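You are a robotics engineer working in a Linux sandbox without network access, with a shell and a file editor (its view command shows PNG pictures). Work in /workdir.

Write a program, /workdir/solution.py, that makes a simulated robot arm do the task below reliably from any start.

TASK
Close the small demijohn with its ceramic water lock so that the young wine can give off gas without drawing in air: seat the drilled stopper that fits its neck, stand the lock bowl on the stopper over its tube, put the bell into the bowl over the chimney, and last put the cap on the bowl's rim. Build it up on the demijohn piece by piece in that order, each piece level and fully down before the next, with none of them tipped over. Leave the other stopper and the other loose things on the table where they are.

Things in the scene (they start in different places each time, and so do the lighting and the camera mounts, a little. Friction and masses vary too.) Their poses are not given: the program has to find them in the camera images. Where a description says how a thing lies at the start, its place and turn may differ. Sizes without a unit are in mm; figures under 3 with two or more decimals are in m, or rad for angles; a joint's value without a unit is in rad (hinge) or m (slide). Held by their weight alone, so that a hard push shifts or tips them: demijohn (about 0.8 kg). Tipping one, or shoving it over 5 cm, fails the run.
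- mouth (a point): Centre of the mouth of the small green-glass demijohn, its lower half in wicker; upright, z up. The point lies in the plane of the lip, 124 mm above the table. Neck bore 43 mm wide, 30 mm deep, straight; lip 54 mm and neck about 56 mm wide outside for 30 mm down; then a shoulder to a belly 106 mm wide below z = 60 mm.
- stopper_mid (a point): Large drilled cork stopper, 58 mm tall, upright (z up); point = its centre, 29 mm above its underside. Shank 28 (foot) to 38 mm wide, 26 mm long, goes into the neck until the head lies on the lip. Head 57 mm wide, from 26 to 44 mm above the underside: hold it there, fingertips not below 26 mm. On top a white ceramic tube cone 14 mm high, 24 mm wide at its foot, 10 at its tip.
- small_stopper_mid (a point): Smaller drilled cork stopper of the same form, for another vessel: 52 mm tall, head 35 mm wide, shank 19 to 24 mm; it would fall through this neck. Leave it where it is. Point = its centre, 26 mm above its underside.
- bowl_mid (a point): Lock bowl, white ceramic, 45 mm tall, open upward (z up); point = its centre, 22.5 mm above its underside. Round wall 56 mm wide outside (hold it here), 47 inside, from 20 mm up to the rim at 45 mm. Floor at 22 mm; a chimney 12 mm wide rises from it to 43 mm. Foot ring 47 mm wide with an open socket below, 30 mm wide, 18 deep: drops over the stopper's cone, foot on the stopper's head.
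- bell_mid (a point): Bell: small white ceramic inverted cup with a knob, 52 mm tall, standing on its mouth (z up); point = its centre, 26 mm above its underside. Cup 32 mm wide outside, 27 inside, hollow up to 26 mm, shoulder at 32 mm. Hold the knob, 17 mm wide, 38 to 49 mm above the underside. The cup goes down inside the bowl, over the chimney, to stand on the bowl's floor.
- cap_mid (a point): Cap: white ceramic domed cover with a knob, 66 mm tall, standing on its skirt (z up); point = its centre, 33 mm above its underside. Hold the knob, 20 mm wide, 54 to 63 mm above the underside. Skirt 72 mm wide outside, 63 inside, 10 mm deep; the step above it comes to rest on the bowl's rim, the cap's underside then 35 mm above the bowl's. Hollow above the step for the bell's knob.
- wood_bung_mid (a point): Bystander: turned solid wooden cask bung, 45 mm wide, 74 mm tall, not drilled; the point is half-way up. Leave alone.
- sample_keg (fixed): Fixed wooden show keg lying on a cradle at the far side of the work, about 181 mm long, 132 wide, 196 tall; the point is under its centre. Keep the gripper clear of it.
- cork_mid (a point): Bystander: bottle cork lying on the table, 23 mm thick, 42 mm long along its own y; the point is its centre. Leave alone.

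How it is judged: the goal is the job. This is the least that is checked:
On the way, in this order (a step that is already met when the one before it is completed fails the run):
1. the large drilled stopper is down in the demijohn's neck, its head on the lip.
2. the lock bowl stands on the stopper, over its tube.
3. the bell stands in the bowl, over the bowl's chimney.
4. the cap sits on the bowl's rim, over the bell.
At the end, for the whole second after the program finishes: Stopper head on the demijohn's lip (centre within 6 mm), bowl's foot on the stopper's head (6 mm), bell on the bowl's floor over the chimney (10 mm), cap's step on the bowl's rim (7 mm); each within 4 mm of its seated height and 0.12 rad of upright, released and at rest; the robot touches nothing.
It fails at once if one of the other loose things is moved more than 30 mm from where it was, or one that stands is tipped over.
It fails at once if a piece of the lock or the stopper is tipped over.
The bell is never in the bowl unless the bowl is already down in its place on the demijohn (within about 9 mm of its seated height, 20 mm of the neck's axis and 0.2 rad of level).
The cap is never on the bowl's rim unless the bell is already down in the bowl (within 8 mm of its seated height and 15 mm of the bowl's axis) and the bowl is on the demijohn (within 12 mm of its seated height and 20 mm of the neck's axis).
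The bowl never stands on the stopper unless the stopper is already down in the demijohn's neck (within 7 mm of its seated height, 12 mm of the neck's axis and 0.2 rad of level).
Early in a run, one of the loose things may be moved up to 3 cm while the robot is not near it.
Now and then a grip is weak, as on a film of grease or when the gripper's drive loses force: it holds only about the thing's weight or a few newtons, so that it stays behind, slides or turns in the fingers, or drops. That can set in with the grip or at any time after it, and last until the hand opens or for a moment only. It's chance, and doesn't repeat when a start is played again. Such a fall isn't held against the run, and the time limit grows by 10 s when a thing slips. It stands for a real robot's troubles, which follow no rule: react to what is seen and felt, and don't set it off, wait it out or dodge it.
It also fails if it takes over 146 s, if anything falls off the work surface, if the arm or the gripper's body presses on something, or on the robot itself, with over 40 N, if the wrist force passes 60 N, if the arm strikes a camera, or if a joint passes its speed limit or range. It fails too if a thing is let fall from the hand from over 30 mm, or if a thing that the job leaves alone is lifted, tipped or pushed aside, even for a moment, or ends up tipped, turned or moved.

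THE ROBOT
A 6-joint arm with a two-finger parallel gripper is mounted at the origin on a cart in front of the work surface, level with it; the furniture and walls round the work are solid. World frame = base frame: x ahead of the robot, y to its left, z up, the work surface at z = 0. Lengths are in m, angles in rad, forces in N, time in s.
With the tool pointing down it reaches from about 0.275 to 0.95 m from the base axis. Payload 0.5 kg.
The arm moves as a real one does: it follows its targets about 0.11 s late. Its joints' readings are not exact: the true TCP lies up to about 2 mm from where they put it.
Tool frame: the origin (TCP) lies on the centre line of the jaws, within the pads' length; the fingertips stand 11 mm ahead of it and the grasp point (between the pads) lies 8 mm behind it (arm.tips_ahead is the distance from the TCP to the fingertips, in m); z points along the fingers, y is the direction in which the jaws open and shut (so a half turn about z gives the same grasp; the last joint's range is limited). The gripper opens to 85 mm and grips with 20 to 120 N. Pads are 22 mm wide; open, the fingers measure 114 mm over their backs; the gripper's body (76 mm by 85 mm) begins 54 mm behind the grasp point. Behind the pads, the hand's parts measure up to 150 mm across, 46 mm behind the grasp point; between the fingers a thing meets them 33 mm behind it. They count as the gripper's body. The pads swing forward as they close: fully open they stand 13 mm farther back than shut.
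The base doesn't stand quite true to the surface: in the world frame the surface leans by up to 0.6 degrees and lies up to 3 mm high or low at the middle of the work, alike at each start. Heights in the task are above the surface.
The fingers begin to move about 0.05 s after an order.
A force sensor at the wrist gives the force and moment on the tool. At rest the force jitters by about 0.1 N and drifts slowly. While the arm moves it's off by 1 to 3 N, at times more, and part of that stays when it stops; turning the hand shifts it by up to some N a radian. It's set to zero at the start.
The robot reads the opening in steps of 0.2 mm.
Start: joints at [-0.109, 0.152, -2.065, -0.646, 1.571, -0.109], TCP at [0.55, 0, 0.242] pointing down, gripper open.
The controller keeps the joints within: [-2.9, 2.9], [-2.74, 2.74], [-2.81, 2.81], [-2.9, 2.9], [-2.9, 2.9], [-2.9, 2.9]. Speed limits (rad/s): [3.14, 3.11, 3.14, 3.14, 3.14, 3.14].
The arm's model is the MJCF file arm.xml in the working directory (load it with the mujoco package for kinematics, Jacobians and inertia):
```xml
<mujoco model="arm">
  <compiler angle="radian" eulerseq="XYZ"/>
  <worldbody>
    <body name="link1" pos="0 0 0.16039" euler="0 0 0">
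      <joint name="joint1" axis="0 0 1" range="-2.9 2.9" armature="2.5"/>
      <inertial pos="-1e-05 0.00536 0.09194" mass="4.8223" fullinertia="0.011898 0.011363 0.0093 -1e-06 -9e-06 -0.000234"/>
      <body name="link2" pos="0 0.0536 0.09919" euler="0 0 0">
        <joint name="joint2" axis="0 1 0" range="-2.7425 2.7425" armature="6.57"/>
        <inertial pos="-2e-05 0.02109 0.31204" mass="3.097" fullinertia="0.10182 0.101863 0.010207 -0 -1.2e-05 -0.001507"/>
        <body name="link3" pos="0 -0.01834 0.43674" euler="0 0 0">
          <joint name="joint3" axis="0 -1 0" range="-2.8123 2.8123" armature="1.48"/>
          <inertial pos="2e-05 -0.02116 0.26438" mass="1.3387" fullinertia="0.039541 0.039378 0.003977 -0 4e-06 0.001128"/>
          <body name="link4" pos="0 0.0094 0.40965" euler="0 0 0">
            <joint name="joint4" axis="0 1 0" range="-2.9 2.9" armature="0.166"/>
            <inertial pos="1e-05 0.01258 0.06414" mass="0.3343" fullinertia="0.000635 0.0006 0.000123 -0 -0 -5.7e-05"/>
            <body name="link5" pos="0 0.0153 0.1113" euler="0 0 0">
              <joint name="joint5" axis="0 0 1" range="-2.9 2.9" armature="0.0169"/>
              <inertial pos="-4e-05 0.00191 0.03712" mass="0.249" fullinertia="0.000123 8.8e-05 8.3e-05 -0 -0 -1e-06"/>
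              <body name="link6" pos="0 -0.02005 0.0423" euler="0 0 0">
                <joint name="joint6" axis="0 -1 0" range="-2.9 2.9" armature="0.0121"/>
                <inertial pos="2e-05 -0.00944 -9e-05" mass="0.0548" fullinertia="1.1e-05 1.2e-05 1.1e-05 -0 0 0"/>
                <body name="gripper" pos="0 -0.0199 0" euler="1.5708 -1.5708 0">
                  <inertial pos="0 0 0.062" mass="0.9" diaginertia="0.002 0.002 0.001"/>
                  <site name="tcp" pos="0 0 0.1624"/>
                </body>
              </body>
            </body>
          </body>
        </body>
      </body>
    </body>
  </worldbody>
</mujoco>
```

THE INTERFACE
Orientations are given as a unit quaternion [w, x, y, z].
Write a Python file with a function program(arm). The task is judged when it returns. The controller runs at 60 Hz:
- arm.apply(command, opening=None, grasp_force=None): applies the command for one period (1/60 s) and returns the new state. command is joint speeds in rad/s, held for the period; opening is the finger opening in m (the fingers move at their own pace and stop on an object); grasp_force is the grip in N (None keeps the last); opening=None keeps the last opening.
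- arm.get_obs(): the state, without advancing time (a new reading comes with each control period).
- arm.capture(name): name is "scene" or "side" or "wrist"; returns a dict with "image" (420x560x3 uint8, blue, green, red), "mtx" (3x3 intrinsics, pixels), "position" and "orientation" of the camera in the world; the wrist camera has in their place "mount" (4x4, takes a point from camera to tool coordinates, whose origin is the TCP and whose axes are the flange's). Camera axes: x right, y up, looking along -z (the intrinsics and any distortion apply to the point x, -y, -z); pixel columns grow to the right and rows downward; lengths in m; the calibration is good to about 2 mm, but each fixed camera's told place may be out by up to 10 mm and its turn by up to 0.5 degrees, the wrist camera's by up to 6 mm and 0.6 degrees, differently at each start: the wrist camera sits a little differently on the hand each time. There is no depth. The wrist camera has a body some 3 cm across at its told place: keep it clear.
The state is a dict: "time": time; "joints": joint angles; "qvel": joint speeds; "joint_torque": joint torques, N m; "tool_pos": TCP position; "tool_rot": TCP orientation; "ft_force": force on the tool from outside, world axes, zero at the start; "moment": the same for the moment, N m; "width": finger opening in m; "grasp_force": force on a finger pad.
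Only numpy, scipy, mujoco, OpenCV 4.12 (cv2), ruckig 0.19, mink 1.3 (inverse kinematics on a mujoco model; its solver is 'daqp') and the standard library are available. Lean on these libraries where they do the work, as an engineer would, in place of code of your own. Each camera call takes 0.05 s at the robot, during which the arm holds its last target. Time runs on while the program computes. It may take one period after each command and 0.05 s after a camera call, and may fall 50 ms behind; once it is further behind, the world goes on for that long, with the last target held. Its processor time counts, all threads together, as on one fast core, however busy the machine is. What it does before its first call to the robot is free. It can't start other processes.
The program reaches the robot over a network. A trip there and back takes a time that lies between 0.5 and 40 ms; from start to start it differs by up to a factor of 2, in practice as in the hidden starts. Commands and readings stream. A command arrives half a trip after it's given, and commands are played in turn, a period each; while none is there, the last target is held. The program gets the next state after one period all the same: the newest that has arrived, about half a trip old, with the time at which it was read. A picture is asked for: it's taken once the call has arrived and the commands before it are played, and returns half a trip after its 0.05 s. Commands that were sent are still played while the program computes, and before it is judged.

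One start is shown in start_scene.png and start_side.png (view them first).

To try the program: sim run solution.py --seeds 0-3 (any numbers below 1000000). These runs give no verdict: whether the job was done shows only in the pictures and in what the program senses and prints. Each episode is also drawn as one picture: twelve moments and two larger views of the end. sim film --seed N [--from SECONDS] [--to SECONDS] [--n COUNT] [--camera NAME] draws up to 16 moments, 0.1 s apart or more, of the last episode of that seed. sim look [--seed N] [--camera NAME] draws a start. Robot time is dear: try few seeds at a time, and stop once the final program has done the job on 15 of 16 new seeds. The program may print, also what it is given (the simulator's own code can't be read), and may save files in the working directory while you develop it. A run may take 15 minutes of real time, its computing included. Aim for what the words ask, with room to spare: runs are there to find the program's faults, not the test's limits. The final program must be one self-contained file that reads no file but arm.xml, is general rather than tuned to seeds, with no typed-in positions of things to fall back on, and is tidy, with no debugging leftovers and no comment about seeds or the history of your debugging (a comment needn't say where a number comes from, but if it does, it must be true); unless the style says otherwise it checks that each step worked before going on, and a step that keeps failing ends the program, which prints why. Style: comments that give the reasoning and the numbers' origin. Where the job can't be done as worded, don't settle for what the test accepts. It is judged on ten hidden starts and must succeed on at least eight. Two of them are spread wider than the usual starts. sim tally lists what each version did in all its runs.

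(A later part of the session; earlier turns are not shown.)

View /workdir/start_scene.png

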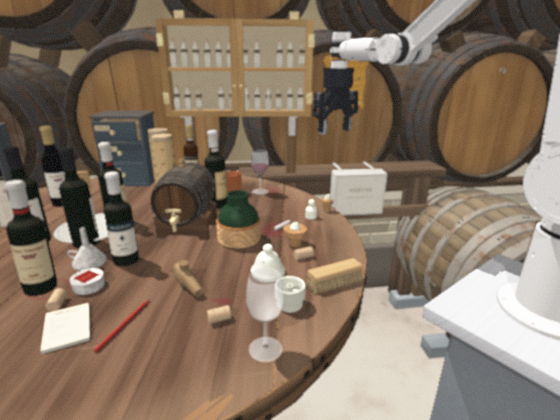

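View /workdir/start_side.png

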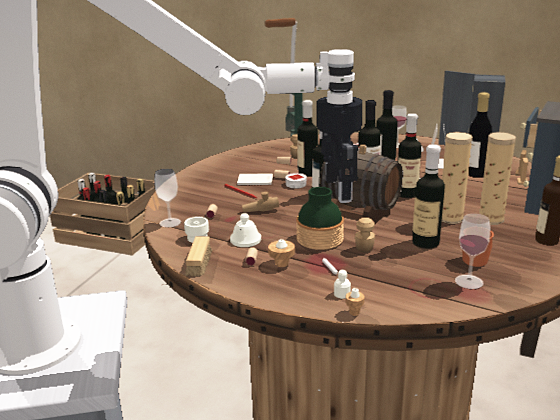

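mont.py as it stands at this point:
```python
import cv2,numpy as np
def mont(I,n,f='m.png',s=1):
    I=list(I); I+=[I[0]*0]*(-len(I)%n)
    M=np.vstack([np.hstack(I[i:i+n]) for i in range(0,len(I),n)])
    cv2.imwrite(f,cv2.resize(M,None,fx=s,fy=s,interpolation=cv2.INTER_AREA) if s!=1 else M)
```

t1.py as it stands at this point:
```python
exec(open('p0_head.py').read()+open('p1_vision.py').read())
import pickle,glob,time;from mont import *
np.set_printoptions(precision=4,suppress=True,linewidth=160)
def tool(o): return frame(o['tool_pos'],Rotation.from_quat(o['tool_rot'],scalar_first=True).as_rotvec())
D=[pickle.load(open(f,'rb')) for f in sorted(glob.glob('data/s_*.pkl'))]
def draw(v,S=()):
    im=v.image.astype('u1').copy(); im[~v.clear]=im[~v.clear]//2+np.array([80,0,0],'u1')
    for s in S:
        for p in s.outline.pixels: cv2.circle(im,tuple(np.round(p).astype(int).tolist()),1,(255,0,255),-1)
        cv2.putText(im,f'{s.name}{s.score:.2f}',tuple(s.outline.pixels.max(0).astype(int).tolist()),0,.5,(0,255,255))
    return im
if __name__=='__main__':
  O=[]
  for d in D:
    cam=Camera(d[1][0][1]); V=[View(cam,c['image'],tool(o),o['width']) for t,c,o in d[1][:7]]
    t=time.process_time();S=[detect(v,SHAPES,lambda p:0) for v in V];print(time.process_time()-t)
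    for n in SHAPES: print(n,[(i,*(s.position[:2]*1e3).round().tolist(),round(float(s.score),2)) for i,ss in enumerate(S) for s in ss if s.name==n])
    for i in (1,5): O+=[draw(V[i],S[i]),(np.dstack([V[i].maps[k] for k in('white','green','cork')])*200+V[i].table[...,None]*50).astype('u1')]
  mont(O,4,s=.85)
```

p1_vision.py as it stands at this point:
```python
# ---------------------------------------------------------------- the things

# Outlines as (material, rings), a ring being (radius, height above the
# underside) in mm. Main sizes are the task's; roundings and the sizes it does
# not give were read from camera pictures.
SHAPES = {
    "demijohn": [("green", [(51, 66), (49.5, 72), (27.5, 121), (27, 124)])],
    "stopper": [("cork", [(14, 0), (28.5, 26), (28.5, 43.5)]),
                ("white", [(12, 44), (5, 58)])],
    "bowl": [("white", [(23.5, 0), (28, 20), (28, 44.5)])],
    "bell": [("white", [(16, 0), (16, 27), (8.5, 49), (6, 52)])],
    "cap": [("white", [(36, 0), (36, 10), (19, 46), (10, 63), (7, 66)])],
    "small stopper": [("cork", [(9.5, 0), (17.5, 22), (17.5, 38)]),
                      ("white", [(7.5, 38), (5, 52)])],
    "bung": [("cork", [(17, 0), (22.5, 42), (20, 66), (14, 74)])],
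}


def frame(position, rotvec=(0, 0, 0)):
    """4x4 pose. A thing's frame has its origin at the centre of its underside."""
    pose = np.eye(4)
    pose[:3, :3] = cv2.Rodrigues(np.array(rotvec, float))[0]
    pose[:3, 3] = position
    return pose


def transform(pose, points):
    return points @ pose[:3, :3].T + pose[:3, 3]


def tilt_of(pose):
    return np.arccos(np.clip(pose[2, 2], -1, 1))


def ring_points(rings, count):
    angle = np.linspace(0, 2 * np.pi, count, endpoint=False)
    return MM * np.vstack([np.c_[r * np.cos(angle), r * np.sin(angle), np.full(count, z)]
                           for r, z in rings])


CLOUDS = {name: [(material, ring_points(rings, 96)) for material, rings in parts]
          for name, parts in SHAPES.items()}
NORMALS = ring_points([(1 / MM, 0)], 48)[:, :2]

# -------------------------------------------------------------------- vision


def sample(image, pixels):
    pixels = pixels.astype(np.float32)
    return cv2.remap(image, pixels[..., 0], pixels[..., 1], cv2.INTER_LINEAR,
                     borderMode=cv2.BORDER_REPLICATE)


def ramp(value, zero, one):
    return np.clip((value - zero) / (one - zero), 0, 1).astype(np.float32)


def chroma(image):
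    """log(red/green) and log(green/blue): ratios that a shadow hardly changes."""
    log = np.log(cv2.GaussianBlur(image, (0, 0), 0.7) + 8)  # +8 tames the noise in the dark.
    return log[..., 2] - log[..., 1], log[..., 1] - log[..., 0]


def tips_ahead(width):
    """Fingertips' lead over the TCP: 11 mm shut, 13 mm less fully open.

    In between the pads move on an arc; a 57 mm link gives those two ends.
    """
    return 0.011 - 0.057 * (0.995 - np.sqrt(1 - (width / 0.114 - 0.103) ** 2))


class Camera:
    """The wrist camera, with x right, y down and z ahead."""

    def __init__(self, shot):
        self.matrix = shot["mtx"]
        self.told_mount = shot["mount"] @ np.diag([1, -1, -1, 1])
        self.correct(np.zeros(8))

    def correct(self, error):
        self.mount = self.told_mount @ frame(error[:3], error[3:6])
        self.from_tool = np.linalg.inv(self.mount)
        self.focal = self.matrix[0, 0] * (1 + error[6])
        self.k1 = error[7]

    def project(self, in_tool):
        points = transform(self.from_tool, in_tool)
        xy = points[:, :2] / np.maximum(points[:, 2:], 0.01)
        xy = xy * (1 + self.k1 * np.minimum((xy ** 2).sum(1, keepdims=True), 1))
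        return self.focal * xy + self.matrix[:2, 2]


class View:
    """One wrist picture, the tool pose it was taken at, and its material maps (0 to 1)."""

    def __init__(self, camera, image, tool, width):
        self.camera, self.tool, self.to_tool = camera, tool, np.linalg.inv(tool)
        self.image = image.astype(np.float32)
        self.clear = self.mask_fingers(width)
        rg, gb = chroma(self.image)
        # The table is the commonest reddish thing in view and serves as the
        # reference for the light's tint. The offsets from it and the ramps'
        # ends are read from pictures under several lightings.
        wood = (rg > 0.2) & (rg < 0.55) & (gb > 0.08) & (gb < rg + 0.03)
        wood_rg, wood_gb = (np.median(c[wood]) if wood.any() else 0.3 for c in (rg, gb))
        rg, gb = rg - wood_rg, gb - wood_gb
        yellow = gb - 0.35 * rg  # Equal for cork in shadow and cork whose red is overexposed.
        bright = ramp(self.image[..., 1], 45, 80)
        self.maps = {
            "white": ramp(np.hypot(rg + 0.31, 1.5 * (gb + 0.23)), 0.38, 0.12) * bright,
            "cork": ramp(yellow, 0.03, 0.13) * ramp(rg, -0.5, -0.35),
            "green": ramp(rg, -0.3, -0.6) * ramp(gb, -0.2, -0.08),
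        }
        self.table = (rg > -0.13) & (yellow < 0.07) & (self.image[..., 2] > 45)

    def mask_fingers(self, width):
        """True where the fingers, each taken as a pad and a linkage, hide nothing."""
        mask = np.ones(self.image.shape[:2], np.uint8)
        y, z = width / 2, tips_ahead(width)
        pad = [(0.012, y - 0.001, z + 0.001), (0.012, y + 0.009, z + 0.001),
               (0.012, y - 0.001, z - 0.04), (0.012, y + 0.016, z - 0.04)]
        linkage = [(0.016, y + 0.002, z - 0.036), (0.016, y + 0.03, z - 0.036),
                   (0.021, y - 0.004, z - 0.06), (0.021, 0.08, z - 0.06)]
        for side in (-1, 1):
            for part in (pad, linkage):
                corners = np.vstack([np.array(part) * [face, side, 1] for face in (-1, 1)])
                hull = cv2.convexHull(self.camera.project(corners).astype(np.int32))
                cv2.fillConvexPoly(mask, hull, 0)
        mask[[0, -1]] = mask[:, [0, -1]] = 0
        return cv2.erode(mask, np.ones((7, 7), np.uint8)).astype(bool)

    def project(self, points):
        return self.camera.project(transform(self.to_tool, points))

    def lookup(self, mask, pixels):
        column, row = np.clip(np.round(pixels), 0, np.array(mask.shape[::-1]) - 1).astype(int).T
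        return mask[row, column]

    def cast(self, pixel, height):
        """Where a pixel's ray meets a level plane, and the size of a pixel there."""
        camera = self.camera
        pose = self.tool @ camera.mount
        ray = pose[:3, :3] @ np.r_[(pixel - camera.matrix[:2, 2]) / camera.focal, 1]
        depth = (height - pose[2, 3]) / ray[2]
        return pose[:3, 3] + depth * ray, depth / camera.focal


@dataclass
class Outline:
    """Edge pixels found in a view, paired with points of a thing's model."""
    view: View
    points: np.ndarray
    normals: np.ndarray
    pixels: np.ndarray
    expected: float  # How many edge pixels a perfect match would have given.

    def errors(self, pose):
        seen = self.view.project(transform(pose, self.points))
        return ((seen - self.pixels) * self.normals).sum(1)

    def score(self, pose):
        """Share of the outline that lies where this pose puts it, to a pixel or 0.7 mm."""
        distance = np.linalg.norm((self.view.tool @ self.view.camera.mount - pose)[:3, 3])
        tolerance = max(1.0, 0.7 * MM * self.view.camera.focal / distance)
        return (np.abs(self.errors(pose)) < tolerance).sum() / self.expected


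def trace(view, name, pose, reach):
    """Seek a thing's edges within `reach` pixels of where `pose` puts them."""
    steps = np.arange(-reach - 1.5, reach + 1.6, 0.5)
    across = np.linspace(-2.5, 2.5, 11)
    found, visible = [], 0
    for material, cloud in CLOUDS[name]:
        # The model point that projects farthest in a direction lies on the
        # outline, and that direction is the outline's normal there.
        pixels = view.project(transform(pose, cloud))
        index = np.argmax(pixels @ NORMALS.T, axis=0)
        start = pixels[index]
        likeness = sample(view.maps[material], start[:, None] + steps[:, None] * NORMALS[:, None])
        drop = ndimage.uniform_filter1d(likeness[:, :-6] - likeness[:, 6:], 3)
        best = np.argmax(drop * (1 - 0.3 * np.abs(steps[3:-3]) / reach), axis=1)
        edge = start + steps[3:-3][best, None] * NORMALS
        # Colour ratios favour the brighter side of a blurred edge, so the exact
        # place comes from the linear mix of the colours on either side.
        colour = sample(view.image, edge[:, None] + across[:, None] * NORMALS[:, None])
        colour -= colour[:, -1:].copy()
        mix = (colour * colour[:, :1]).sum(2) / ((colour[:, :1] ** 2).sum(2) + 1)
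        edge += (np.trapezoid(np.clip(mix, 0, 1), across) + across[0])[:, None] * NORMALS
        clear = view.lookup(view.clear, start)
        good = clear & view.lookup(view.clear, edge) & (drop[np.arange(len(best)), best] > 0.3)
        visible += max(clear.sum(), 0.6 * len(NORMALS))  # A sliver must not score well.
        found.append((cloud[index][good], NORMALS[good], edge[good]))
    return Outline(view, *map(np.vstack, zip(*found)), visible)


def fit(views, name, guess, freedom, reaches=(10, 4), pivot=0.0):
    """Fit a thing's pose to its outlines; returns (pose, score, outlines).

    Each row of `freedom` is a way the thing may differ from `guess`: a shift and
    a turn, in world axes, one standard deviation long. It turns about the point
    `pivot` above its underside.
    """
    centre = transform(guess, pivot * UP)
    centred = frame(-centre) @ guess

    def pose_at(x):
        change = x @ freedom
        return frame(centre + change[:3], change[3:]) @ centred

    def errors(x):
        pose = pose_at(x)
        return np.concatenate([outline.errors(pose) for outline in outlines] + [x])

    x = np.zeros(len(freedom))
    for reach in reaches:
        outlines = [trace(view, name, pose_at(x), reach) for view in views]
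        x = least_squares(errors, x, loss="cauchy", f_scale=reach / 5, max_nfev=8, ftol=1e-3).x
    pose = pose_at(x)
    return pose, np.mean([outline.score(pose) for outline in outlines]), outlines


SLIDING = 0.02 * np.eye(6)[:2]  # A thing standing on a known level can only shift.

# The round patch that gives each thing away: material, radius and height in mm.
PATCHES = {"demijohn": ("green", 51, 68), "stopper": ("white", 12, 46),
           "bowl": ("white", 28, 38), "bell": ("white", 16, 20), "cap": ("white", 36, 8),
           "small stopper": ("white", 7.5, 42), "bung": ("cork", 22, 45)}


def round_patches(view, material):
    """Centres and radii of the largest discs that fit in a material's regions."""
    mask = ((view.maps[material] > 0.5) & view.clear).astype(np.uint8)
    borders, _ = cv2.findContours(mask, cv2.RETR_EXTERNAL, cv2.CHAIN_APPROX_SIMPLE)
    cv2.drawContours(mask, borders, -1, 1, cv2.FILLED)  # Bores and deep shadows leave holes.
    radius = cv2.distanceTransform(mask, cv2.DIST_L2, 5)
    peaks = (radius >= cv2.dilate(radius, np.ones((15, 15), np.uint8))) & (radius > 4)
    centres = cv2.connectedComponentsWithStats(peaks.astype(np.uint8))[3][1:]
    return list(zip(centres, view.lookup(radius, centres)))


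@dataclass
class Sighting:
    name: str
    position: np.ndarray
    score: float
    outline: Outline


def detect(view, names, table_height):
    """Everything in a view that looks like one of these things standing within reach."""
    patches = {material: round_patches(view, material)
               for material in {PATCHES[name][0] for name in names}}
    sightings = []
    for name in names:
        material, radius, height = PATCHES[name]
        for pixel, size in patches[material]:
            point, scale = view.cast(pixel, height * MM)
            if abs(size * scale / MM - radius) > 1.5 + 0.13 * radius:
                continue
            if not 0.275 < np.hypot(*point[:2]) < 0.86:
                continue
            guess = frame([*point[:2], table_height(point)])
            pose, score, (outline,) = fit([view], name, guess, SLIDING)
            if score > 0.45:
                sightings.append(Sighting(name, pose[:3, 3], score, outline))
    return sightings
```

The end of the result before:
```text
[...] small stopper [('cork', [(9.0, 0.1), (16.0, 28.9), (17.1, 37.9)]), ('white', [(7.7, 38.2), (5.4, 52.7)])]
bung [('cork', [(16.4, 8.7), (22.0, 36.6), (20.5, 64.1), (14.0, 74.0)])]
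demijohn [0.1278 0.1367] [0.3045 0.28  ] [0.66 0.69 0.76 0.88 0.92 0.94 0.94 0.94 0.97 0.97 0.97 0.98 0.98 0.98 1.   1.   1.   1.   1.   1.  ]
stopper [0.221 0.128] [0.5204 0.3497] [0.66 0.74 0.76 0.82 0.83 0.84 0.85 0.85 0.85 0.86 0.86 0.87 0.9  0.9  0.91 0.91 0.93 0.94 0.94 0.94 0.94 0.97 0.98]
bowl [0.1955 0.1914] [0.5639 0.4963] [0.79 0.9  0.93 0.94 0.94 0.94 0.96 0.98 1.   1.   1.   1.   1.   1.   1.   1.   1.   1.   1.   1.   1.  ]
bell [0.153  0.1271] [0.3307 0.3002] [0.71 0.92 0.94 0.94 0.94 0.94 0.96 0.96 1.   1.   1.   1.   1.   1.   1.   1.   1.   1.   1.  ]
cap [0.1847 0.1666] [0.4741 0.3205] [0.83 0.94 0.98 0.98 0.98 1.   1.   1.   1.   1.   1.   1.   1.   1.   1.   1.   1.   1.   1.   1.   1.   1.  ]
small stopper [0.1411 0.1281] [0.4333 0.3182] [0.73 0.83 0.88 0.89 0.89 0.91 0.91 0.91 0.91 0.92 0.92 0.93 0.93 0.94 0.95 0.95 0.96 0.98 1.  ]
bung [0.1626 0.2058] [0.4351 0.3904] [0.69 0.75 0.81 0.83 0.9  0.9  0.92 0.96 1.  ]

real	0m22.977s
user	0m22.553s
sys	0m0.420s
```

```bash
cd /workdir; python - <<'E'
s=open('p1_vision.py').read()
a=s.index('SHAPES = {');b=s.index('def frame')
s=s[:a]+'''SHAPES = {
    "demijohn": [("green", [(50.4, 56), (48.3, 69), (44.4, 80), (38, 89), (27.8, 121),
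                            (26.3, 124)])],
    "stopper": [("cork", [(13.5, 0), (27, 26), (28.2, 44)]),
                ("white", [(11.8, 44), (11.8, 46.5), (5.4, 58)])],
    "bowl": [("white", [(23, 0), (27.6, 20), (27.6, 44)])],
    "bell": [("white", [(15.8, 0), (15.8, 24), (8.2, 49), (6, 52)])],
    "cap": [("white", [(35, 1), (36, 9), (19, 46), (9.5, 63), (7, 66)])],
    "small stopper": [("cork", [(9, 0), (16, 26), (17.2, 38)]),
                      ("white", [(7.7, 38), (5.4, 52)])],
    "bung": [("cork", [(15, 2), (22, 37), (20.5, 64), (14, 74)])],
}


'''+s[b:]
s=s.replace("np.zeros(8))","np.zeros(7))").replace("        self.k1 = error[7]\n","").replace("        xy = xy * (1 + self.k1 * np.minimum((xy ** 2).sum(1, keepdims=True), 1))\n","")
s=s.replace('''    def correct(self, error):
''','''    def correct(self, error):
        """Apply a shift (3), a turn (3) and a relative change of focal length."""
''')
s=s.replace('("green", 51, 68)','("green", 49, 66)')
s=s.replace('''[(0.016, y + 0.002, z - 0.036), (0.016, y + 0.03, z - 0.036),
                   (0.021, y - 0.004, z - 0.06), (0.021, 0.08, z - 0.06)]''','''[(0.013, y + 0.002, z - 0.038), (0.013, y + 0.022, z - 0.038),
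                   (0.018, y - 0.004, z - 0.06), (0.018, 0.068, z - 0.06)]''')
s=s.replace('ramp(rg, -0.3, -0.6) * ramp(gb, -0.2, -0.08)','ramp(rg, -0.25, -0.5) * ramp(gb, -0.2, -0.08)')
open('p1_vision.py','w').write(s)
E
cat > p2_scene.py <<'E'

# ----------------------------------------------------------------- the scene

# Space each thing takes up, as cylinders (radius, top) in mm.
BULK = {"demijohn": [(58, 66), (48, 90), (29, 124)], "stopper": [(29, 44), (12, 58)],
        "bowl": [(28, 45)], "bell": [(16, 32), (9, 52)], "cap": [(36, 20), (27, 50), (10, 66)],
        "small stopper": [(18, 38), (8, 52)], "bung": [(23, 74)]}


class Scene:
    """What is known of the table and of where things stand."""

    def __init__(self, camera):
        self.camera = camera
        self.places = {}  # name -> centre of the thing's underside
        self.plane = np.zeros(3)  # Table height at `middle`, and its slopes along x and y.
        self.middle = np.zeros(2)
        self.clutter = np.zeros((0, 3))

    def table_height(self, point):
        return self.plane[0] + self.plane[1:] @ (point[:2] - self.middle)

    def on_table(self, point):
        return frame([*point[:2], self.table_height(point)], [self.plane[2], -self.plane[1], 0])

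    def identify(self, sightings):
        """Give each thing the place on which the most and best sightings agree.

        A look-alike, such as a wine glass, fits less well and, being of another
        height, seems to be somewhere else in each view. Returns the sightings kept.
        """
        groups = [[other for other in sightings if other.name == one.name
                   and np.linalg.norm(other.position - one.position) < 0.012]
                  for one in sightings]
        kept = []
        for group in sorted(groups, key=lambda group: -sum(s.score ** 4 for s in group)):
            name, place = group[0].name, np.mean([s.position for s in group], axis=0)
            if all(s.name != name and np.linalg.norm(s.position - place) > 0.03 for s in kept):
                self.places[name] = place
                kept += group
        return kept

    def calibrate(self, sightings):
        """Bundle adjustment of the camera's mount, the table's plane and the things' places."""
        names = sorted({s.name for s in sightings})
        start = np.array([self.places[name][:2] for name in names])
        self.middle = start.mean(0)
        # Priors at about 2/3 of the stated bounds: mount 6 mm and 0.6 degrees,
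        # table 3 mm and 0.6 degrees. The focal length gets half a percent.
        spread = np.r_[[0.004] * 3, [0.007] * 3, 0.005, 0.002, 0.007, 0.007]

        def errors(x):
            self.camera.correct((x[:10] * spread)[:7])
            self.plane = (x[:10] * spread)[7:]
            poses = dict(zip(names, map(self.on_table, start + 0.004 * x[10:].reshape(-1, 2))))
            self.places.update({name: pose[:3, 3] for name, pose in poses.items()})
            return np.concatenate([s.outline.errors(poses[s.name]) for s in sightings] + [x[:10]])

        x = np.zeros(10 + start.size)
        for loss in ("soft_l1", "cauchy"):  # The first converges from afar, the second is robust.
            x = least_squares(errors, x, loss=loss, max_nfev=10, ftol=1e-3).x
        return np.median(np.abs(errors(x)))

    def map_clutter(self, views):
        """Find the keg, glasses and the like by carving: space is free where a
        view sees bare table through it."""
        grid = np.mgrid[0.1:0.95:0.012, -0.25:0.75:0.012, 0:1].reshape(3, -1).T
        bare = sum(view.lookup(view.table & view.clear, view.project(grid)).astype(int)
                   for view in views)
        border = cv2.convexHull(grid[bare >= 3, :2].astype(np.float32))[:, 0]
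        top = Delaunay(border)
        for name, place in self.places.items():  # Known things have exact models instead.
            grid = grid[np.linalg.norm(grid - place, axis=1) > BULK[name][0][0] * MM + 0.025]
        cells = np.vstack([grid + z * UP for z in np.arange(0.03, 0.22, 0.02)])
        blocked = np.zeros(len(cells), int)
        for view in views:
            pixels = view.project(cells)
            clear = view.lookup(view.clear, pixels)
            free = clear & view.lookup(ndimage.binary_opening(view.table, iterations=3), pixels)
            cells, blocked, clear = cells[~free], blocked[~free], clear[~free]
            eye = (view.tool @ self.camera.mount)[:3, 3]
            behind = eye + (cells - eye) * eye[2] / (eye[2] - cells[:, 2:])
            blocked += clear & (top.find_simplex(behind[:, :2]) >= 0)  # The floor says nothing.
        self.clutter = cells[blocked >= 1]

    def obstacles(self, ignore=()):
        """Points on the surfaces of the known things."""
        return np.vstack([
            place + ring_points([(r, z) for r, top in BULK[name] for z in range(top, 0, -10)], 20)
            for name, place in self.places.items() if name not in ignore])

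E
cat > p3_robot.py <<'E'

# ----------------------------------------------------------------- the robot

OPEN = 0.085
GRIP_FORCE = 30.0  # Ample for these light pieces, yet they slide before the wrist is overloaded.


class Setback(Exception):
    """A step did not work; it may be tried again."""


class Failure(Exception):
    """The job cannot be finished."""


def tool_frame(pose):
    """A hand pose is (x, y, z, yaw, pitch): fingers down, pitched about the jaws' axis."""
    return frame(pose[:3], Rotation.from_euler("ZYX", [*pose[3:], np.pi]).as_rotvec())


def bearing(point):
    return np.arctan2(point[1], point[0])


class Robot:
    """Straight, jerk-limited moves of the hand that stop on an unexpected force."""

    def __init__(self, arm):
        self.configuration = mink.Configuration(mujoco.MjModel.from_xml_path("arm.xml"))
        self.task = mink.FrameTask("tcp", "site", position_cost=1.0, orientation_cost=0.3)
        self.arm = arm
        self.state = arm.get_obs()
        self.joints = self.state["joints"].copy()  # The controller's target, kept in step.
        self.pose = np.r_[self.tool[:3, 3], bearing(self.tool[:3, 0]), 0.0]
        self.opening = OPEN
        self.force = np.zeros(3)
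        self.camera = Camera(arm.capture("wrist"))

    @property
    def tool(self):
        rotation = Rotation.from_quat(self.state["tool_rot"], scalar_first=True)
        return frame(self.state["tool_pos"], rotation.as_rotvec())

    def solve(self, pose, iterations):
        self.configuration.update(self.joints)
        self.task.set_target(mink.SE3.from_matrix(tool_frame(pose)))
        for _ in range(iterations):
            change = mink.solve_ik(self.configuration, [self.task], 1.0, "daqp", 1e-8, limits=[])
            self.configuration.integrate_inplace(change, 1.0)
        return self.configuration.q

    def step(self, pose):
        speeds = (self.solve(pose, 2) - self.joints) / DT
        speeds /= max(1.0, np.abs(speeds).max() / 2.5)  # The limit is 3.1 rad/s.
        self.state = self.arm.apply(speeds, self.opening, GRIP_FORCE)
        self.joints = self.joints + speeds * DT
        self.pose = np.array(pose, float)
        self.force += 0.5 * (self.state["ft_force"] - self.force)

    def wait(self, seconds):
        for _ in range(round(seconds / DT)):
            self.step(self.pose)

    def path(self, goal, speed, acceleration):
        request = InputParameter(5)
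        request.current_position, request.target_position = list(self.pose), list(goal)
        request.max_velocity = [speed] * 3 + [1.7, 0.8]
        request.max_acceleration = [acceleration] * 3 + [5.0, 3.0]
        request.max_jerk = [8 * acceleration] * 3 + [30.0, 20.0]
        request.synchronization = Synchronization.Phase
        trajectory = Trajectory(5)
        Ruckig(5).calculate(request, trajectory)
        for time in np.arange(DT, trajectory.duration + DT, DT):
            yield trajectory.at_time(min(time, trajectory.duration))[0]

    def move(self, goal, speed=0.4, acceleration=1.0):
        for pose in self.path(goal, speed, acceleration):
            self.step(pose)

    def feel(self, goal, speed, limit):
        """Move until the force has changed by `limit`; True if it did."""
        before = self.force.copy()
        sag = self.state["tool_pos"] - self.pose[:3]
        # The goal is held for 0.2 s at the end, as the arm runs 0.11 s late.
        for pose in [*self.path(goal, speed, 0.5), *[goal] * 12]:
            self.step(pose)
            if np.linalg.norm(self.force - before) > limit:
                # The target has run ahead into the contact: take it back to the hand.
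                self.step(np.r_[self.state["tool_pos"] - sag, self.pose[3:]])
                self.wait(0.25)
                return True
        return False

    def set_fingers(self, opening):
        """Order an opening and wait until the fingers have stopped."""
        self.opening = opening
        self.wait(0.15)
        for _ in range(20):
            before = self.state["width"]
            self.wait(0.1)
            if abs(self.state["width"] - before) < 0.3 * MM:
                break

    def look(self):
        self.wait(0.3)  # The arm comes to rest, so that picture and joint readings match.
        image = self.arm.capture("wrist")["image"]
        self.wait(DT)
        return View(self.camera, image, self.tool, self.state["width"])

    def spheres(self, pose, opening):
        """Centres and radii of spheres that stand for the hand, camera and wrist."""
        y, z = opening / 2, tips_ahead(opening)
        side = np.array([(0, y + 0.007, z - 0.01, 0.012), (0, y + 0.007, z - 0.025, 0.013),
                         (0, y + 0.013, z - 0.042, 0.016), (0, 0.057, -0.06, 0.02),
                         (0, 0.045, -0.085, 0.024)])
        hand = np.vstack([side, side * [1, -1, 1, 1],
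                          [(0, 0, -0.1, 0.045), (0, 0, -0.14, 0.045), (0, 0, -0.182, 0.035),
                           (*self.camera.mount[:3, 3], 0.025)]])
        tool = tool_frame(pose)
        # From arm.xml: the wrist is 182 mm behind the TCP, and joint 4 lies 154 mm
        # from it toward the base, square to the fingers and 60 mm to the side of
        # the base axis. Its housing can pass as low as the finished lock is tall.
        wrist = transform(tool, -0.182 * UP)
        azimuth = bearing(wrist) - np.arcsin(0.06 / np.hypot(*wrist[:2]))
        inward = np.cross([-np.sin(azimuth), np.cos(azimuth), 0], tool[:3, 2])
        links = wrist + np.outer([0.04, 0.08, 0.12, 0.154], inward / np.linalg.norm(inward))
        return (np.vstack([transform(tool, hand[:, :3]), links]),
                np.r_[hand[:, 3], 0.03, 0.03, 0.035, 0.05])

E
cat > p4_job.py <<'E'

# ------------------------------------------------------------------- the job


@dataclass
class Piece:
    name: str
    base: str  # The thing that carries it.
    seat: float  # Its underside's seated height above the underside of that thing.
    entry: float  # How far above the seat it first can touch that thing.
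    width: float  # Its width where it is held.
    tips: float  # Fingertips' height above its underside when it is held.


# The fingertips reach as far down each holding surface as leaves 3 mm or more
# to what is below, so that a piece can slide some way before it is lost.
PIECES = [Piece("stopper", "demijohn", seat=0.124 - 0.026, entry=0.026, width=0.057, tips=0.029),
          Piece("bowl", "stopper", seat=0.044, entry=0.014, width=0.056, tips=0.025),
          Piece("bell", "bowl", seat=0.022, entry=0.023, width=0.017, tips=0.035),
          Piece("cap", "bowl", seat=0.035, entry=0.010, width=0.020, tips=0.053)]

# Viewpoints (distance from the base axis, bearing in degrees) whose pictures
# overlap and cover the part of the table in reach, from well above the bottles.
SURVEY = [(0.68, 2), (0.70, 16), (0.68, 31), (0.64, 46), (0.48, 52), (0.48, 30), (0.50, 8)]
SURVEY_HEIGHT = 0.33
LOOK_GAP = 0.06  # Close looks are taken this far above the gripping height.
FINGER_GAP = 0.022  # Jaws open this much wider than the piece.
ATTEMPTS = 4


class Job:
    def __init__(self, arm):
        self.robot = Robot(arm)
        self.scene = Scene(self.robot.camera)

    def run(self):
        self.survey()
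        for piece in PIECES:
            self.install(piece)
        self.robot.move(self.robot.pose + [0, 0, 0.03, 0, 0])

    # ---- looking

    def sweep(self):
        for distance, degrees in SURVEY:
            angle = np.radians(degrees)
            self.travel([distance * np.cos(angle), distance * np.sin(angle), SURVEY_HEIGHT,
                         angle, 0])
            yield self.robot.look()

    def survey(self):
        """Find everything, then calibrate the camera on what was found."""
        robot, scene = self.robot, self.scene
        robot.move(np.r_[robot.pose[:2], SURVEY_HEIGHT, robot.pose[3:]])
        views = list(self.sweep())
        sightings = scene.identify([s for view in views
                                    for s in detect(view, SHAPES, scene.table_height)])
        missing = {"demijohn", *(piece.name for piece in PIECES)} - set(scene.places)
        if missing:
            raise Failure(f"not found on the table: {', '.join(sorted(missing))}")
        # Turning the hand separates the camera's sideways offset from the things'
        # places, and pitching it separates its height from the table's.
        demijohn = scene.places["demijohn"]
        for turn, pitch in ((-1.5, 0), (1.5, 0), (0, 0.35), (0, -0.1)):
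            pose = np.r_[demijohn + 0.1 * UP, bearing(demijohn) + turn, pitch]
            pose[:3] -= 0.15 * tool_frame(pose)[:3, 2]
            robot.move(pose)
            views.append(robot.look())
            sightings += [s for s in detect(views[-1], scene.places, scene.table_height)
                          if np.linalg.norm(s.position - scene.places[s.name]) < 0.02]
        residual = scene.calibrate(sightings)
        if residual > 1.0:
            raise Failure(f"the camera's views disagree by {residual:.1f} pixels")
        scene.map_clutter(views)

    def refresh(self, view, names):
        """Update things that may have been nudged (3 cm); returns those that were seen."""
        seen = {s.name: s.position
                for s in sorted(detect(view, names, self.scene.table_height), key=lambda s: s.score)
                if s.score > 0.55 and np.linalg.norm(s.position - self.scene.places[s.name]) < 0.045}
        self.scene.places.update(seen)
        return seen

    # ---- planning

    def travel(self, goal, hanging=0.015):
        """Go up, across and down, with whatever hangs below the TCP clear of everything."""
        robot, goal = self.robot, np.array(goal, float)
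        height = max(robot.pose[2], goal[2])
        if self.scene.places:
            points = np.vstack([self.scene.obstacles(), self.scene.clutter])
            line = cKDTree(np.linspace(robot.pose[:2], goal[:2], 40))
            below = line.query(points[:, :2], distance_upper_bound=0.08)[0] < 0.08
            safe = points[below, 2].max(initial=0) + hanging + 0.02
        else:
            safe = height
        if robot.pose[2] < safe - 0.005:
            robot.move(np.r_[robot.pose[:2], safe, robot.pose[3:]])
        if goal[2] < safe - 0.005:
            robot.move(np.r_[goal[:2], safe, goal[3:]])
        robot.move(goal)

    def grip_pose(self, piece, place, yaw, pitch):
        corner = 0.011 * abs(np.sin(pitch))  # A pitched pad, 22 mm wide, dips at one corner.
        return np.r_[place + (piece.tips + tips_ahead(piece.width) + corner) * UP, yaw, pitch]

    def plan_grip(self, piece):
        """The grip with the most room around the hand, turned and pitched as little as may be."""
        place = self.scene.places[piece.name]
        known = cKDTree(self.scene.obstacles(ignore=[piece.name]))
        clutter = cKDTree(self.scene.clutter)

        def cost(pose):
            centres, radii = self.robot.spheres(pose, piece.width + FINGER_GAP)
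            # 25 mm is room enough. Carving overstates the clutter, so it counts less.
            lack = [max(0, 1 - (tree.query(centres)[0] - radii).min() / 0.025)
                    for tree in (known, clutter)]
            return (lack[0] ** 2 + 0.4 * lack[1] ** 2
                    + 0.04 * abs(pose[3] - bearing(place)) + 0.8 * pose[4])

        return min((self.grip_pose(piece, place, bearing(place) + turn, pitch)
                    for turn in np.linspace(-2.4, 2.4, 25) for pitch in (0, 0.12, 0.24)), key=cost)

    def seat_of(self, piece):
        base = self.scene.places[piece.base]
        return base + piece.seat * self.scene.on_table(base)[:3, 2]

    # ---- acting

    def install(self, piece):
        for _ in range(ATTEMPTS):
            try:
                held = self.pick(piece, self.approach(piece))
                self.place(piece, held)
                self.inspect(piece)
                print(f"{piece.name} seated at {self.robot.state['time']:.0f} s")
                return
            except Setback as setback:
                print(f"{piece.name}: {setback}")
                raise Failure("dev")
        raise Failure(f"the {piece.name} is not seated after {ATTEMPTS} attempts")

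    def approach(self, piece):
        """Find the piece afresh and come to hover over it; returns the pose to grip it in."""
        robot, scene = self.robot, self.scene
        grip = self.plan_grip(piece)
        self.travel(np.r_[grip[:2], 0.22, grip[3], 0])
        loose = [name for name, place in scene.places.items()
                 if place[2] < 0.05 and name != "demijohn"]
        if piece.name not in self.refresh(robot.look(), loose):
            raise Setback("not where it was")
        grip = self.plan_grip(piece)
        robot.move(np.r_[grip[:2], robot.pose[2], grip[3:]])
        robot.opening = piece.width + FINGER_GAP
        robot.move(grip + [0, 0, LOOK_GAP, 0, 0])
        pose, score, _ = fit([robot.look()], piece.name, scene.on_table(grip), SLIDING)
        if score < 0.5:
            raise Setback("not recognised from close by")
        scene.places[piece.name] = pose[:3, 3]
        return self.grip_pose(piece, pose[:3, 3], *grip[3:])

    def holds(self, piece):
        return abs(self.robot.state["width"] - piece.width) < 0.004

    def measure_held(self, piece, held):
        """The piece's pose in the tool frame, as the camera sees it between the pads."""
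        view = self.robot.look()
        x, y, z = view.tool[:3, :3].T
        still = np.zeros(3)
        # Flat pads let it slide along them and turn about the jaws' axis.
        freedom = np.array([np.r_[0.003 * x, still], np.r_[0.001 * y, still],
                            np.r_[0.004 * z, still], np.r_[still, 0.04 * y]])
        pose, score, _ = fit([view], piece.name, view.tool @ held, freedom, (20, 10, 4),
                             pivot=piece.tips + 0.007)
        return view.to_tool @ pose if score > 0.55 else held

    def pick(self, piece, grip):
        """Grip the piece and lift it a little; returns its pose in the tool frame."""
        robot = self.robot
        grip = grip - np.r_[robot.state["tool_pos"] - robot.pose[:3], 0, 0]
        robot.move(np.r_[grip[:2], robot.pose[2], grip[3:]])
        if robot.feel(grip, 0.08, 8.0):
            raise Setback("the hand met something on its way down")
        robot.set_fingers(0.0)
        if not self.holds(piece):
            raise Setback("the fingers did not close on it")
        held = np.linalg.inv(robot.tool) @ frame(self.scene.places[piece.name])
        held[1, 3] = 0  # The jaws centre it.
        robot.move(robot.pose + [0, 0, 0.015, 0, 0])
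        held = self.measure_held(piece, held)
        if not self.holds(piece):
            raise Setback("it stayed behind")
        return held

    def place(self, piece, held):
        robot, seat = self.robot, self.seat_of(piece)
        turn = np.r_[bearing(seat), robot.pose[4]]

        def over_seat(gap):
            return np.r_[seat + gap * UP - tool_frame(np.r_[0, 0, 0, turn])[:3, :3] @ held[:3, 3], turn]

        top = max(place[2] + BULK[name][-1][1] * MM for name, place in self.scene.places.items())
        hover = over_seat(top + 0.022 - seat[2])
        hover[:2] += 0.015 * np.array([np.cos(turn[0]), np.sin(turn[0])])
        self.travel(hover, hanging=held[2, 3])
        held = self.measure_held(piece, held)
        if not self.holds(piece):
            raise Setback("it fell on the way")
        sag = np.r_[robot.state["tool_pos"] - robot.pose[:3], 0, 0]
        robot.move(over_seat(top + 0.012 - seat[2]) - sag)
        robot.move(over_seat(piece.entry + 0.012) - sag)
        robot.wait(0.2)
        landed = (robot.feel(over_seat(0.005) - sag, 0.025, 4.0)
                  or robot.feel(over_seat(-0.006) - sag, 0.007, 3.0))
        gap = (robot.tool @ held)[2, 3] - seat[2]
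        print("landed", landed, gap)
        robot.set_fingers(piece.width + FINGER_GAP)
        robot.move(robot.pose + [0, 0, LOOK_GAP, 0, 0])
        robot.opening = OPEN

    def inspect(self, piece):
        seat = self.seat_of(piece)
        view = self.robot.look()
        name = "bowl" if piece.name == "bell" else piece.name
        guess = self.scene.places["bowl"] if piece.name == "bell" else seat
        pose, score, _ = fit([view], name, frame(guess), 0.004 * np.eye(6)[:3], (16, 8, 4))
        self.scene.places[piece.name] = seat
        self.scene.places[name] = np.r_[pose[:2, 3], guess[2]]


def program(arm):
    try:
        Job(arm).run()
        print("The water lock is built.")
    except Failure as failure:
        print(f"Stopped: {failure}.")
E
cat > dbg.py <<'E'

import pickle,os,sys
np.set_printoptions(precision=2,suppress=True,linewidth=170)
_L=[];_V=[];_O=[];_R=[]
_step=Robot.step
def step(s,p):
    _step(s,p);o=s.state;_L.append([o['time'],*s.pose,*o['tool_pos'],*o['ft_force'],o['width'],o['grasp_force'],s.opening])
Robot.step=step
_vi=View.__init__
def vi(s,c,im,t,w):
    _vi(s,c,im,t,w);s.idx=len(_V);_V.append((im,t,w,_L[-1][0]))
View.__init__=vi
_fit=fit
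def fit(views,name,guess,*a,**k):
    r=_fit(views,name,guess,*a,**k);who=sys._getframe(1).f_code.co_name
    if who!='detect':
        R=views[0].tool[:3,:3].T
        _R.append(f'  {_L[-1][0]:.1f} v{views[0].idx} {who} {name} d_tool={R@(r[0]-guess)[:3,3]*1e3} tilt={tilt_of(r[0]):.3f} sc={r[1]:.2f} w={_L[-1][12]*1e3:.1f} g={_L[-1][13]:.0f}')
        _O.append((views[0].idx,name,who,r[0],r[2][0].pixels,r[1]))
    return r
_cal=Scene.calibrate
def cal(s,x):
    r=_cal(s,x);_R.append(f'cal {r:.2f} n={len(x)} {(s.camera.mount-s.camera.told_mount)[:3,3]*1e3} {s.camera.focal:.1f} {s.plane*1e3} '+str({k:(v[:2]*1e3).round().tolist() for k,v in s.places.items()}));return r
Scene.calibrate=cal
_pg=Job.plan_grip
def pg(s,p):
    g=_pg(s,p);c,r=s.robot.spheres(g,p.width+FINGER_GAP)
    _R.append(f'  plan {p.name} turn={g[3]-bearing(g):.2f} pitch={g[4]} room={[round(1e3*(cKDTree(P).query(c)[0]-r).min()) for P in (s.scene.obstacles([p.name]),s.scene.clutter)]}');return g
Job.plan_grip=pg
_ji=Job.__init__;_J=[]
def ji(s,a): _J.append(s);_ji(s,a)
Job.__init__=ji
_print=print
def print(*a): _R.append(f'{_L[-1][0]:.1f} '+' '.join(map(str,a)));_print(_R[-1])
_prog=program
def program(arm):
    try:_prog(arm)
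    finally:
        j=_J[0];n=f'data/r_{int(_V[0][0].sum())%100000}';c=j.robot.camera
        pickle.dump(dict(L=np.array(_L),V=_V,O=_O,cam=c.__dict__,places=j.scene.places,clutter=j.scene.clutter,plane=(j.scene.plane,j.scene.middle)),open(n+'.pkl','wb'))
        open(n+'.txt','w').write('\n'.join(_R)+'\n');_print(n)
E
cat > build.sh <<'E'
cat p0_head.py p1_vision.py p2_scene.py p3_robot.py p4_job.py > solution.py; cat solution.py dbg.py > dev.py
E
cat > show.py <<'E'
import sys,pickle;from solution import *;from mont import *
d=pickle.load(open(f'data/r_{sys.argv[1]}.pkl','rb'));cam=Camera.__new__(Camera);cam.__dict__=d['cam']
I=[]
for i in (eval(sys.argv[2]) if len(sys.argv)>2 else sorted({o[0] for o in d['O']})):
    im,t,w,tm=d['V'][i];v=View(cam,im,t,w);im=im.copy();im[~v.clear]=im[~v.clear]//2+np.array([60,0,0],'u1')
    for k,o in enumerate([o for o in d['O'] if o[0]==i]):
        for p in o[4]: cv2.circle(im,tuple(np.round(p).astype(int).tolist()),2,(255,0,255),-1)
        for m,c in CLOUDS[o[1]]: cv2.polylines(im,[cv2.convexHull(np.round(v.project(transform(o[3],c))).astype('i4'))],True,(0,255,0))
        cv2.putText(im,f'{o[2]} {o[1]} {o[5]:.2f}',(5,45+22*k),0,.7,(0,255,255),2)
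    cv2.putText(im,f'v{i} {tm:.1f}',(5,20),0,.7,(0,255,255),2);I.append(im)
mont(I,4,s=.8)
E
sh build.sh; sim run dev.py --seeds 1; cat data/r_*.txt
```

```text
seed 1: ran (77.81 s, 0.99 s of it while the program computed)
  peaks (forces smoothed over 0.04 s; joint_speed as a share of its limit): {'wrist_N': 12.38, 'joint_speed': 0.7}
  printed:
    30.8 landed True -0.00045667039453681224
    32.2 stopper seated at 32 s
    46.9 landed True 0.000368355864537262
    48.3 bowl seated at 48 s
    61.5 landed True 0.00046370272715196004
    62.9 bell seated at 63 s
    74.6 landed True -0.0003893374903801705
    76.0 cap seated at 76 s
    76.5 The water lock is built.
    data/r_86058
seed 1 drawn, picture: /workdir/pics/film_6_1.png
1 run
cal 0.26 n=33 [2.97 3.64 0.43] 432.2 [-0.49 -3.26 -5.4 ] {'bell': [660.0, 94.0], 'cap': [419.0, 369.0], 'small stopper': [607.0, 26.0], 'bowl': [563.0, 418.0], 'bung': [643.0, 264.0], 'demijohn': [371.0, 220.0], 'stopper': [498.0, 143.0]}
  plan stopper turn=0.00 pitch=0.24 room=[50, -8]
  plan stopper turn=0.00 pitch=0.24 room=[50, -8]
  21.9 v12 approach stopper d_tool=[ 0.03  0.01 -0.01] tilt=0.006 sc=0.91 w=79.1 g=0
  24.4 v13 measure_held stopper d_tool=[0.25 0.43 0.68] tilt=0.002 sc=0.90 w=55.4 g=32
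  27.4 v14 measure_held stopper d_tool=[ 0.13  0.   -0.2 ] tilt=0.004 sc=0.84 w=55.4 g=32
30.8 landed True -0.00045667039453681224
  32.2 v15 inspect stopper d_tool=[ 0.83 -0.1  -0.71] tilt=0.000 sc=0.85 w=84.9 g=0
32.2 stopper seated at 32 s
  plan bowl turn=2.40 pitch=0.24 room=[48, -2]
  plan bowl turn=2.40 pitch=0.24 room=[48, -2]
  37.6 v17 approach bowl d_tool=[-0.15  0.62  0.04] tilt=0.006 sc=1.00 w=78.0 g=0
  40.1 v18 measure_held bowl d_tool=[-0.58  0.2  -0.64] tilt=0.018 sc=1.00 w=54.4 g=32
  44.1 v19 measure_held bowl d_tool=[ 1.95 -0.65 -8.69] tilt=0.016 sc=0.53 w=54.4 g=32
46.9 landed True 0.000368355864537262
  48.3 v20 inspect bowl d_tool=[ 0.49 -0.05 -0.02] tilt=0.000 sc=0.60 w=84.9 g=0
48.3 bowl seated at 48 s
  plan bell turn=0.60 pitch=0.12 room=[56, 6]
  plan bell turn=0.60 pitch=0.12 room=[56, 6]
  52.5 v22 approach bell d_tool=[ 0.98 -0.02 -0.12] tilt=0.006 sc=1.00 w=39.0 g=0
  55.0 v23 measure_held bell d_tool=[ 0.08  0.29 -0.52] tilt=0.017 sc=0.87 w=15.2 g=31
  58.1 v24 measure_held bell d_tool=[ 15.14  -1.32 -17.08] tilt=0.075 sc=0.34 w=15.2 g=31
61.5 landed True 0.00046370272715196004
  62.9 v25 inspect bowl d_tool=[-0.03  0.01  2.15] tilt=0.000 sc=0.69 w=82.4 g=0
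62.9 bell seated at 63 s
  plan cap turn=-0.20 pitch=0.12 room=[46, 6]
  plan cap turn=-0.20 pitch=0.12 room=[46, 6]
  66.5 v27 approach cap d_tool=[-0.12 -0.02  0.01] tilt=0.006 sc=1.00 w=42.1 g=0
  69.0 v28 measure_held cap d_tool=[ 1.01  0.27 -0.78] tilt=0.006 sc=1.00 w=17.6 g=29
  71.3 v29 measure_held cap d_tool=[ 0.1  -0.04  0.65] tilt=0.009 sc=0.88 w=17.6 g=29
74.6 landed True -0.0003893374903801705
  76.0 v30 inspect cap d_tool=[-0.66  0.23 -0.27] tilt=0.000 sc=0.75 w=84.5 g=0
76.0 cap seated at 76 s
76.5 The water lock is built.
```

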